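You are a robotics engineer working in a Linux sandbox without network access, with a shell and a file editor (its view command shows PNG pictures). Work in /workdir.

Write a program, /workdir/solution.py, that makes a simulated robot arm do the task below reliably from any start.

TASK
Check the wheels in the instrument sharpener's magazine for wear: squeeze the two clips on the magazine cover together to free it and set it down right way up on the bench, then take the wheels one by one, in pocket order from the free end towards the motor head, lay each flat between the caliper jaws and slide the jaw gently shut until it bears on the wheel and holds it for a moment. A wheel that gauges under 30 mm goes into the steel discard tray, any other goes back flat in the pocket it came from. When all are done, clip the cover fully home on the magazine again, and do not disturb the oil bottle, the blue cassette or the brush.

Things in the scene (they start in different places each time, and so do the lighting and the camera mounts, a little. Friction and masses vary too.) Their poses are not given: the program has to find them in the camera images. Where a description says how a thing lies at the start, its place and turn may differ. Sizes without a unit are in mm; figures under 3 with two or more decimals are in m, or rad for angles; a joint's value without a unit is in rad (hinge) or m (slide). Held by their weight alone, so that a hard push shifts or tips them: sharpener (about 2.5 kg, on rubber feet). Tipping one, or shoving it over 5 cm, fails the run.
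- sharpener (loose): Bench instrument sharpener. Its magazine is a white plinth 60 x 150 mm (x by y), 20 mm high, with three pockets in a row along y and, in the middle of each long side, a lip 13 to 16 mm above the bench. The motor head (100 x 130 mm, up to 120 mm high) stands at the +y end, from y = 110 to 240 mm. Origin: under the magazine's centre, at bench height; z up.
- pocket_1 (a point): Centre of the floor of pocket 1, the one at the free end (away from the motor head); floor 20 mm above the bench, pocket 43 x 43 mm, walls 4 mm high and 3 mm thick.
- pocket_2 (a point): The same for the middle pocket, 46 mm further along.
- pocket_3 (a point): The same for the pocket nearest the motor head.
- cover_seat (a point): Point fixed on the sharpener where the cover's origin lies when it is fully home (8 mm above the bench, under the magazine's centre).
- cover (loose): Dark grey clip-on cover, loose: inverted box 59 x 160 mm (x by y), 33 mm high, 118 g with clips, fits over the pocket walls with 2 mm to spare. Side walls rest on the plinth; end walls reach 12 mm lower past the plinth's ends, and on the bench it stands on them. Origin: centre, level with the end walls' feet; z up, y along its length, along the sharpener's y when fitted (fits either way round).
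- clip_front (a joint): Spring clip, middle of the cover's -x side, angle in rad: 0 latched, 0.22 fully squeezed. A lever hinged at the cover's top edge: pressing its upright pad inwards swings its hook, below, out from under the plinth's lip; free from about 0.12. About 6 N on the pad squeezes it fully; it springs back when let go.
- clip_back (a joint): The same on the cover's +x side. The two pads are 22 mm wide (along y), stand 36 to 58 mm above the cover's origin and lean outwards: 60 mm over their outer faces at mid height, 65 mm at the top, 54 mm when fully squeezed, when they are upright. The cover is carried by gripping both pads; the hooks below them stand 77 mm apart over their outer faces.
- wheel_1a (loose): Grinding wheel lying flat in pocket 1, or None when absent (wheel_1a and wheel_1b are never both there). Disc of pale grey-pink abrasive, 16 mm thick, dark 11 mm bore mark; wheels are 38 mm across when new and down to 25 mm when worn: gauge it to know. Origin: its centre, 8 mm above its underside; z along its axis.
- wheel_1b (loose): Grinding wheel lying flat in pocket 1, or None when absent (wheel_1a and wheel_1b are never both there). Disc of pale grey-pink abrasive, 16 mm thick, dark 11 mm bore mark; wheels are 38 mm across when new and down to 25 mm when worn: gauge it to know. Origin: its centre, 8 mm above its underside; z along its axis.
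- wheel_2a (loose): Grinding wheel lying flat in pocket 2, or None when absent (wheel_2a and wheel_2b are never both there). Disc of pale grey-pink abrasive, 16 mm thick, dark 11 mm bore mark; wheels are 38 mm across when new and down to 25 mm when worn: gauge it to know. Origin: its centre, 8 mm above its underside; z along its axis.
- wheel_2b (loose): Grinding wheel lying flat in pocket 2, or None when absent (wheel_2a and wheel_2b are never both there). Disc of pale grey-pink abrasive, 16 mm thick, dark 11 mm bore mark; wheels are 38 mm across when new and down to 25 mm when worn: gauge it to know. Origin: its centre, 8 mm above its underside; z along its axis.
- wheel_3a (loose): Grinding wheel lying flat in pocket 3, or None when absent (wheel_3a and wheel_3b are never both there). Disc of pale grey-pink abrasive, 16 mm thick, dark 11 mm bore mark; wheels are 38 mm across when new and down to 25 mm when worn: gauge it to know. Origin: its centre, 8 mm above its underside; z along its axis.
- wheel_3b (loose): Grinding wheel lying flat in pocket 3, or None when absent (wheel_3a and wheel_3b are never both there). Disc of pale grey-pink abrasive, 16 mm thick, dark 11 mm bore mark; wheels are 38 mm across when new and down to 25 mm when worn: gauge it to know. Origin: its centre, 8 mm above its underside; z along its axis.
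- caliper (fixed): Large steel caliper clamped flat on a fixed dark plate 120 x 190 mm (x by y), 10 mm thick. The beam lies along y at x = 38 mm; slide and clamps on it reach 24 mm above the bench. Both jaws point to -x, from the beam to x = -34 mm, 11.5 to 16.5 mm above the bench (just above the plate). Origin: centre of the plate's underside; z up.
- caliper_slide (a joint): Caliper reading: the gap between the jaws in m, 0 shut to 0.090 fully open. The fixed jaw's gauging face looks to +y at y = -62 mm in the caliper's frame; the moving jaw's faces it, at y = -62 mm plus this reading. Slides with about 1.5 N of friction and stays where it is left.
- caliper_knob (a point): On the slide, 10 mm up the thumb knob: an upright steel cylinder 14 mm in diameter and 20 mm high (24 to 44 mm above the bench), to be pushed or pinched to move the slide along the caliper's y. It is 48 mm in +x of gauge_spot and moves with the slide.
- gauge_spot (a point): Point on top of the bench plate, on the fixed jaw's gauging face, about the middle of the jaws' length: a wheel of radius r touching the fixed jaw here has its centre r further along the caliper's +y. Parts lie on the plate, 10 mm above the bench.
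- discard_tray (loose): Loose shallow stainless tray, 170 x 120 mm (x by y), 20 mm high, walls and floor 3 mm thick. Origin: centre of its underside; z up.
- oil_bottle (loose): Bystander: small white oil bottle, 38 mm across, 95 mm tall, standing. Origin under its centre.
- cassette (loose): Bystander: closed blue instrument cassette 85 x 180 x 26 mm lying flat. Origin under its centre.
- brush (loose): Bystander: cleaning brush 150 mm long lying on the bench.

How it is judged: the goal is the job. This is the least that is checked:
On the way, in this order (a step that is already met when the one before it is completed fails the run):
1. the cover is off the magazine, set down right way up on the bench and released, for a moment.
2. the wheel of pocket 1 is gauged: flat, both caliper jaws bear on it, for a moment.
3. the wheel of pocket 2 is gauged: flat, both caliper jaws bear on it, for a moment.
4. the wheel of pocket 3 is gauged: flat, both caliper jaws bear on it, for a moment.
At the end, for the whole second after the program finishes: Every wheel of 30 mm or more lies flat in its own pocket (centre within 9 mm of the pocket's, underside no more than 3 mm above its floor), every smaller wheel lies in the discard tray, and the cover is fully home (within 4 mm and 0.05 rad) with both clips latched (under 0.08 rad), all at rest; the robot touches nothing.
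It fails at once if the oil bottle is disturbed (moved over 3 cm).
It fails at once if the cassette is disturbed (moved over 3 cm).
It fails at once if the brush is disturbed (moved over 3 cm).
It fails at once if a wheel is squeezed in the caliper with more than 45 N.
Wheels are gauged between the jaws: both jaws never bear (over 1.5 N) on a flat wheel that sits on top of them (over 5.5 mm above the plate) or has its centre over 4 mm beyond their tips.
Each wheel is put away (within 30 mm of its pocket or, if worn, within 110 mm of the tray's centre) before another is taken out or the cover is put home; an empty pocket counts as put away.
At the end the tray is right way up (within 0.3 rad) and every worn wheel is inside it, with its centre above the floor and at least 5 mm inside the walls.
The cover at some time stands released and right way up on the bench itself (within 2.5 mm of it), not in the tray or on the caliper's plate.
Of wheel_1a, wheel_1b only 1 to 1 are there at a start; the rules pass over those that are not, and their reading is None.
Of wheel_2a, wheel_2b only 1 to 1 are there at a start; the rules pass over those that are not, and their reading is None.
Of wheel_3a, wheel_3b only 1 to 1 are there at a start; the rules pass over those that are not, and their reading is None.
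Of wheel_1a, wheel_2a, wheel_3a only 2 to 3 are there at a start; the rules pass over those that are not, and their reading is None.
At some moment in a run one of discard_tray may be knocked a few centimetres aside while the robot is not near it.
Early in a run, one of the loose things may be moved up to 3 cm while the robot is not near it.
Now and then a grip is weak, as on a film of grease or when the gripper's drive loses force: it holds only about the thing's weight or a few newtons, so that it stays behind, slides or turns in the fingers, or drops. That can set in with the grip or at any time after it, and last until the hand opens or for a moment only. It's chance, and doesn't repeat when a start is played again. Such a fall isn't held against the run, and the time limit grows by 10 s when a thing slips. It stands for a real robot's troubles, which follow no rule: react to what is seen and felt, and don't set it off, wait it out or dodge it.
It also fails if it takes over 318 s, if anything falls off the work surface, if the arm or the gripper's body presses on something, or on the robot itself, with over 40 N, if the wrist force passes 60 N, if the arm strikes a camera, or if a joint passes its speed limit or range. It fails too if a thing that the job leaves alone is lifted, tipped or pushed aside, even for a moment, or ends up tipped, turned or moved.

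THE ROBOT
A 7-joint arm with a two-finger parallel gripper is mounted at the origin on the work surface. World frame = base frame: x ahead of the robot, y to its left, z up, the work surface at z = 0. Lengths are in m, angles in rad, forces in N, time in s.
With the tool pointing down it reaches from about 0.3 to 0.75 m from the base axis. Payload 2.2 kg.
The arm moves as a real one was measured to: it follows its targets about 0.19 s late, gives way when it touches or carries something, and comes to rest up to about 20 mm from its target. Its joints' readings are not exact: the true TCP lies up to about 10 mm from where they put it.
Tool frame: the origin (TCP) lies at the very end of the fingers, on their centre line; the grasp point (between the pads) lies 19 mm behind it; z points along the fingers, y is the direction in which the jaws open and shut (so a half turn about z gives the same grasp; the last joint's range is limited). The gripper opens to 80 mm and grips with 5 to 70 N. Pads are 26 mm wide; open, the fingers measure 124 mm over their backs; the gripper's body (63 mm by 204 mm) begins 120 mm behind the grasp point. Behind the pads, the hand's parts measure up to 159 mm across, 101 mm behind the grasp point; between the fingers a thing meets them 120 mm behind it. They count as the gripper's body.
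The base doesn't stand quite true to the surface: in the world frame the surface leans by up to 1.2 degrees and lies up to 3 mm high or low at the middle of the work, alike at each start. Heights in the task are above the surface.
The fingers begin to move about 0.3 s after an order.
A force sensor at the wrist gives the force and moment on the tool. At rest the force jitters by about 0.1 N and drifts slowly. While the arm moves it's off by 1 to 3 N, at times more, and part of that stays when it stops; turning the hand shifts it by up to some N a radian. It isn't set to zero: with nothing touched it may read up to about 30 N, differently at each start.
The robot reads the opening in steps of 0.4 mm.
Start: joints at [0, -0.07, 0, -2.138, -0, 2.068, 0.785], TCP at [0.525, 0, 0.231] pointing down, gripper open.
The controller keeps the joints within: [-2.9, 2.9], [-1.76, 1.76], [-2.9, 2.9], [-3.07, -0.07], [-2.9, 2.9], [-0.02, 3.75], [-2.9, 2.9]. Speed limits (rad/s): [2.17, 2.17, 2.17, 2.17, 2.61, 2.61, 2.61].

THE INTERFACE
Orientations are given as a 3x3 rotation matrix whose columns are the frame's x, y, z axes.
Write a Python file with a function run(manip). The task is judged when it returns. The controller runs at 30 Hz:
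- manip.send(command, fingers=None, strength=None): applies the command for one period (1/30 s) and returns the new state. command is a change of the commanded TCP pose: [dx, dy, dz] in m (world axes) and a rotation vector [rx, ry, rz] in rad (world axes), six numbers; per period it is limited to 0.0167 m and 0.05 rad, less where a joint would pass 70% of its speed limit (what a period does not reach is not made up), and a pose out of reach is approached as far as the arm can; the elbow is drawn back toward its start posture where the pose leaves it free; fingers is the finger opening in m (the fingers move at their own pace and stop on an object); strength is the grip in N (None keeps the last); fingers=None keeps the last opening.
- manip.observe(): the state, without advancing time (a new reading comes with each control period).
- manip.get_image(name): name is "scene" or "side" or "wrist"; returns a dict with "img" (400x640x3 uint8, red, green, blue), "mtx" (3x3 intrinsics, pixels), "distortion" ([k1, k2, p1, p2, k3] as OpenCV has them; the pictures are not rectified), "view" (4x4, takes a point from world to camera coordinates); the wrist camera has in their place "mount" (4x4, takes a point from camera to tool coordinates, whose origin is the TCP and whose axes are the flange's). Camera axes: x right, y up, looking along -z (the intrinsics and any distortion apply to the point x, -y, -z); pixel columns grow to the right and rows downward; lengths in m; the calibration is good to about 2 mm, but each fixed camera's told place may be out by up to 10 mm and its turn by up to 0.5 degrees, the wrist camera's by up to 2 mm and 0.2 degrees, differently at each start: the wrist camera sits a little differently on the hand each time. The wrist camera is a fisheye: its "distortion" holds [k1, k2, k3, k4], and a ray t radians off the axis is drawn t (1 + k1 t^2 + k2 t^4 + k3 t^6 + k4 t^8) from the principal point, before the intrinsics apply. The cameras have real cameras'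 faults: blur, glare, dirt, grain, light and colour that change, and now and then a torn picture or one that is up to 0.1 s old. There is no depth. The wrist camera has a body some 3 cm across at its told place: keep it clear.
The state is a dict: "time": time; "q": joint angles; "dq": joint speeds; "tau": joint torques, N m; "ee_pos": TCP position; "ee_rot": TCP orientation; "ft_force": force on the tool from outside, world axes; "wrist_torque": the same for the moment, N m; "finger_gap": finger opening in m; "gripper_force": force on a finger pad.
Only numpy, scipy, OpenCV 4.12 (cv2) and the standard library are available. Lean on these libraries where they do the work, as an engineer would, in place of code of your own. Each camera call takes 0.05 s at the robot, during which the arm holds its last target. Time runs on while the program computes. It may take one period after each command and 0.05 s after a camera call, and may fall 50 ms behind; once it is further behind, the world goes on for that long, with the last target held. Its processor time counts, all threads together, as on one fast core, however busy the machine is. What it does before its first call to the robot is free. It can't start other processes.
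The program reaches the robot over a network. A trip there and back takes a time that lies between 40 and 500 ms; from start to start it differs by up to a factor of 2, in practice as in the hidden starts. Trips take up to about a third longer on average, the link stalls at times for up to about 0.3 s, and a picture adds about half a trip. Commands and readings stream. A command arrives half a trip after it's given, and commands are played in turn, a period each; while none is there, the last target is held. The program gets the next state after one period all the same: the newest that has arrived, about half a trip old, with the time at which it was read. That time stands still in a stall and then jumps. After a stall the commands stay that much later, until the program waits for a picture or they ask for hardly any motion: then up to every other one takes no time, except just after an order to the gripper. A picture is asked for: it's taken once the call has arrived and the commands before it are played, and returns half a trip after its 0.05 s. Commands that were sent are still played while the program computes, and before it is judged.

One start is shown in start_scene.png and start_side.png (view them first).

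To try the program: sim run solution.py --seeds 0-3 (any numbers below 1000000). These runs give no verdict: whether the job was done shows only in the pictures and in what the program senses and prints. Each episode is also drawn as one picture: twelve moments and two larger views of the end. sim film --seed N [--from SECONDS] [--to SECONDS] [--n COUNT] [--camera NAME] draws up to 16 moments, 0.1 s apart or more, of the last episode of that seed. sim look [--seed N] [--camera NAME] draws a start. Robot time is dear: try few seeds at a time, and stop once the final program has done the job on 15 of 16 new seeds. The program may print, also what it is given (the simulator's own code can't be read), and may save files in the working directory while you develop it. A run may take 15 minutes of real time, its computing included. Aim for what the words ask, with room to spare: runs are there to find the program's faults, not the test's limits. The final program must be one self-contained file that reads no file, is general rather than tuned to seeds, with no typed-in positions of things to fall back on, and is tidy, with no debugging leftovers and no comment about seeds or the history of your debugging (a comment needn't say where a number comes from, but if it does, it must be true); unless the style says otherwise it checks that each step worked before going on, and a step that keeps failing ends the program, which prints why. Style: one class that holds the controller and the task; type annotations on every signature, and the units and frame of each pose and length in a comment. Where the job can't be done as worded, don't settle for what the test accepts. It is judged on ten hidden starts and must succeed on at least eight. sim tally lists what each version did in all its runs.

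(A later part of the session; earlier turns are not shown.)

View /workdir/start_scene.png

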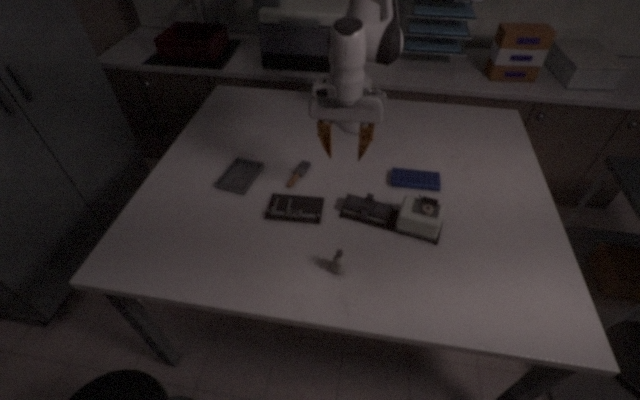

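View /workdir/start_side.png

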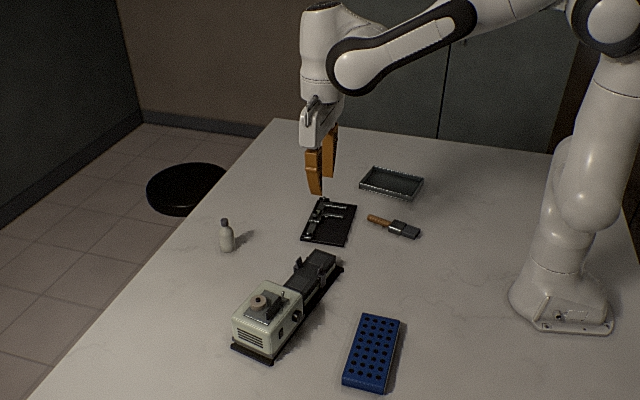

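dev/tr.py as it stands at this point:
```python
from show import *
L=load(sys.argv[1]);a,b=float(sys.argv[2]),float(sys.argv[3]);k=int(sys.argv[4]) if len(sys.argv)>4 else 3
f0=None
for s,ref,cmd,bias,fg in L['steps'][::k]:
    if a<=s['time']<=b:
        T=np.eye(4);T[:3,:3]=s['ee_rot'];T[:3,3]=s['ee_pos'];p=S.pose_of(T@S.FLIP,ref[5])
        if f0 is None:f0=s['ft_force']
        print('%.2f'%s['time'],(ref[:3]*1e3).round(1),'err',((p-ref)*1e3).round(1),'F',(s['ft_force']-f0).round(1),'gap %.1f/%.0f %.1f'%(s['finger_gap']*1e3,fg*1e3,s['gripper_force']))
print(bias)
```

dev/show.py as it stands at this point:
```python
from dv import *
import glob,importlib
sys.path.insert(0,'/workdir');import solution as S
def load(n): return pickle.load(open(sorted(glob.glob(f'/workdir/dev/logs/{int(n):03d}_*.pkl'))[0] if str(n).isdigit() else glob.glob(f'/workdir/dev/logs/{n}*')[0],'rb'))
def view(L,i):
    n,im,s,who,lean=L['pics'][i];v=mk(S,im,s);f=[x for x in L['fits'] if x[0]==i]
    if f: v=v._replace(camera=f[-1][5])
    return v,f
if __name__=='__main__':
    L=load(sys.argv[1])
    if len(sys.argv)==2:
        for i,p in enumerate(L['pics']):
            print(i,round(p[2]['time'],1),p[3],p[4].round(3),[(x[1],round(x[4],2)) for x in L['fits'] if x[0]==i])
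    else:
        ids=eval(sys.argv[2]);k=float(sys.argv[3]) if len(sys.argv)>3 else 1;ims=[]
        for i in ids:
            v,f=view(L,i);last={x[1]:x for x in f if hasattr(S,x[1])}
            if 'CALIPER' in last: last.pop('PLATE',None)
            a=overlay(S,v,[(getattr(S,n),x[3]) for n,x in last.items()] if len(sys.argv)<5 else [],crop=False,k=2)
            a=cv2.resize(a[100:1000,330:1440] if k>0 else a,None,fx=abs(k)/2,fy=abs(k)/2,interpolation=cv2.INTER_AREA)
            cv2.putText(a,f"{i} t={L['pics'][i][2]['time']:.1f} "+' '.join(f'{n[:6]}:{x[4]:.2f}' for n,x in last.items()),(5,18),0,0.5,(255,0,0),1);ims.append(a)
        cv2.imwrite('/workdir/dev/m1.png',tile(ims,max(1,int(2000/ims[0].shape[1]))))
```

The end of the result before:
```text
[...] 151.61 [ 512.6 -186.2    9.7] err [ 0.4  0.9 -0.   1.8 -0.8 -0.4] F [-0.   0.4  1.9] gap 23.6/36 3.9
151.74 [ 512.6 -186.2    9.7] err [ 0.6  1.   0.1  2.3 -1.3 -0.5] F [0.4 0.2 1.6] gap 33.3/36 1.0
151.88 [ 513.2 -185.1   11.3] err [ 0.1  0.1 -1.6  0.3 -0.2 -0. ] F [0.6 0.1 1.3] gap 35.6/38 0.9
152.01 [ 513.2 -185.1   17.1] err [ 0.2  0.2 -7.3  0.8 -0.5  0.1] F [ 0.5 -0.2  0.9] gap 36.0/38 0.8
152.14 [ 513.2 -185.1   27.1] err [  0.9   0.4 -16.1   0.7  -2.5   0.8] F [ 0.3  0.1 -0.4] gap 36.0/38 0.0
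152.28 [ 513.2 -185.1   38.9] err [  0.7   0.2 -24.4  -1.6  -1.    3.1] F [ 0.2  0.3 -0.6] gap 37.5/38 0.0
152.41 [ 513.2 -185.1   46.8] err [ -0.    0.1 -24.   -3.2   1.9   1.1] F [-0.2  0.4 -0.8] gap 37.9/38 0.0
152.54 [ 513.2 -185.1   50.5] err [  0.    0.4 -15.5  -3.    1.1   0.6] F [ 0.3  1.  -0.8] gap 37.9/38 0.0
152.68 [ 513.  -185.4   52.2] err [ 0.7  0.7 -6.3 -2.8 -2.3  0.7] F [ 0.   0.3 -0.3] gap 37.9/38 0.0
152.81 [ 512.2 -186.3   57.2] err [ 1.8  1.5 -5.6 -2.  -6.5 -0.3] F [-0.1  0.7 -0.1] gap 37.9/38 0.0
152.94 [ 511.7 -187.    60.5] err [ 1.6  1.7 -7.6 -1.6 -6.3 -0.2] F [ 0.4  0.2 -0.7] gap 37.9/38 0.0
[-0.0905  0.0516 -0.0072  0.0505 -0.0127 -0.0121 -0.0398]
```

```bash
cd /workdir/dev; python3 tr.py 2 155 159 3 | cut -c1-130; python3 show.py 2 "(18,21,22,23,30,31,32,35,38)" 1.18
```

View /workdir/dev/m1.png

```text
155.05 [ 512.6 -187.3   22. ] err [ 0.3  0.4  8.4  1.4  0.7 -0.1] F [0. 0. 0.] gap 37.9/38 0.0
155.15 [ 512.6 -187.3   19.1] err [ 0.7  0.1 10.3  0.8 -1.  -0.3] F [-0.2 -0.2 -0.3] gap 37.9/38 0.0
155.25 [ 512.6 -187.3   16.2] err [ 0.5  0.1 10.5  0.7 -1.  -0.3] F [-0.  -0.2 -0.5] gap 37.9/38 0.0
155.35 [ 512.6 -187.3   15.2] err [ 0.1  0.3  7.9  0.9  0.  -0.2] F [-0.1 -0.  -0.1] gap 37.9/38 0.0
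155.45 [ 512.6 -187.3   15.2] err [-0.2  0.4  4.   1.2  0.9 -0.1] F [-0.2 -0.4 -0.4] gap 37.9/38 0.0
155.55 [ 512.6 -187.3   15.2] err [-0.5  0.5  0.9  1.5  1.9  0.1] F [-0.4  0.2 -1. ] gap 37.9/38 0.0
155.65 [ 512.6 -187.3   15.2] err [-0.8  0.6 -0.1  1.9  3.   0.1] F [-0.3  0.2 -0.6] gap 37.9/38 0.0
155.75 [ 512.6 -187.3   15.2] err [-0.8  0.7 -0.1  2.   2.9  0.1] F [-0.1 -0.1 -0.2] gap 37.9/38 0.0
155.85 [ 512.6 -187.3   15.2] err [-0.7  0.6 -0.1  1.8  2.5  0.1] F [-0.3 -0.1 -0.4] gap 37.9/0 0.0
155.95 [ 512.6 -187.3   15.2] err [-0.3  0.5  0.   1.4  1.3  0.1] F [-0.3  0.  -0.2] gap 37.9/0 0.0
156.05 [ 512.6 -187.3   15.2] err [-0.1  0.4  0.1  1.2  0.7  0.1] F [-0.  -0.2 -0.2] gap 37.9/0 0.0
156.15 [ 512.6 -187.3   15.2] err [-0.1  0.4  0.1  1.1  0.5  0. ] F [-0.2  0.1 -0.4] gap 37.9/0 0.0
156.25 [ 512.6 -187.3   15.2] err [-0.1  0.4  0.1  1.2  0.5  0. ] F [-0.4  0.1 -0.3] gap 35.6/0 0.0
156.35 [ 512.6 -187.3   15.2] err [-0.1  0.4  0.1  1.2  0.5  0. ] F [-0.3  0.2 -0. ] gap 27.1/0 0.0
156.45 [ 512.6 -187.3   15.2] err [-0.   0.4  0.1  1.2  0.4  0.1] F [-0.2  0.1 -0.1] gap 19.7/0 20.0
156.55 [ 512.6 -187.3   15.2] err [-0.   0.4  0.1  1.2  0.4  0.1] F [-0.1  0.  -0.3] gap 19.7/0 20.0
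156.65 [ 512.6 -186.9   16.8] err [-0.  -0.  -1.5  0.1  0.   0.1] F [-0.2  0.2 -0.2] gap 19.7/0 20.0
156.75 [ 512.6 -186.9   20.4] err [ 0.   0.  -5.1  0.4  0.1  0.1] F [-0.6  0.  -0.1] gap 19.7/0 20.0
156.85 [ 512.6 -186.9   26.3] err [  0.1   0.1 -10.9   0.9  -0.    0.2] F [-0.5  0.  -0.4] gap 19.7/0 20.0
156.95 [ 512.6 -186.9   32.1] err [  0.5   0.2 -15.9   0.9  -1.    0.8] F [-0.1 -0.3 -0.5] gap 19.7/0 20.0
157.05 [ 512.6 -186.9   35.8] err [  0.5   0.2 -16.7   0.4  -0.5   2.3] F [-0.1 -0.3 -1.3] gap 19.7/0 20.0
157.15 [ 512.6 -186.9   37.3] err [  0.2   0.  -13.   -0.6   0.4   4.5] F [ 0.  -0.8 -0.8] gap 19.7/0 20.0
157.25 [ 512.6 -186.9   37.3] err [ 0.3 -0.1 -6.7 -1.5 -0.   5.8] F [ 0.  -0.3 -0.9] gap 19.7/0 20.0
157.35 [ 512.6 -186.9   37.3] err [ 0.7 -0.2 -1.6 -2.1 -1.8  5.8] F [-0.  -0.  -0.3] gap 19.7/0 20.0
157.45 [ 512.6 -186.9   38.7] err [ 1.1 -0.3 -0.4 -2.4 -3.2  5.8] F [-0.3  0.1 -0.7] gap 19.7/0 20.0
157.55 [ 512.6 -186.9   42.3] err [ 1.1 -0.3 -3.6 -2.5 -3.3  5.7] F [-0.2  0.  -0.5] gap 19.7/0 20.0
157.65 [ 512.6 -186.9   47.1] err [ 0.7 -0.2 -8.7 -2.2 -2.7  5.7] F [ 0.2 -0.1 -0.7] gap 19.7/0 20.0
157.75 [ 512.6 -186.9   50. ] err [  0.4  -0.1 -11.4  -1.9  -1.7   5.7] F [ 0.  -0.1 -1. ] gap 19.7/0 20.0
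157.85 [ 512.5 -186.9   50.9] err [ -0.1   0.2 -10.8  -1.2  -0.1   4.2] F [-0.1  0.  -1.4] gap 19.7/0 20.0
157.95 [ 512.3 -187.2   53.1] err [-0.1  0.6 -9.5 -0.9  0.3  1.9] F [-0.2 -0.4 -0.8] gap 19.7/0 20.0
158.05 [ 511.7 -187.7   57.1] err [ 0.6  1.1 -9.5 -1.2 -0.9  1. ] F [-0.2 -0.2 -0.9] gap 19.7/0 20.0
158.15 [ 511.3 -188.1   60. ] err [ 1.1  1.5 -9.  -1.4 -2.   1.4] F [ 0.   0.1 -0.9] gap 19.7/0 20.0
158.25 [ 511.2 -188.2   60.7] err [ 0.9  1.5 -6.9 -1.2 -1.9  1.2] F [ 0.2  0.2 -1.1] gap 19.7/0 20.0
158.35 [ 511.2 -188.2   60.7] err [ 0.5  1.2 -4.1 -1.  -1.6  0.2] F [-0.1 -0.1 -0.7] gap 19.7/0 20.0
158.45 [ 511.2 -188.2   60.7] err [ 0.2  0.7 -1.9 -1.  -2.  -1. ] F [-0.  -0.1 -0.6] gap 19.7/0 20.0
158.55 [ 511.2 -188.2   60.7] err [ 0.2  0.3 -1.1 -1.2 -2.5 -1.8] F [ 0.  -0.7 -0.5] gap 19.7/0 20.0
158.82 [ 511.3 -188.2   59.9] err [ 0.1  0.5 -0.2 -0.6 -1.6 -1.6] F [-0.2 -0.5 -0.7] gap 19.7/0 20.0
158.93 [ 511.3 -188.3   56.8] err [ 0.3  0.6  3.1 -0.5 -1.6 -1.5] F [-0.1 -0.5 -0.8] gap 19.7/0 20.0
[-0.09    0.0614 -0.0071  0.0503 -0.0126 -0.0172 -0.0396]
```

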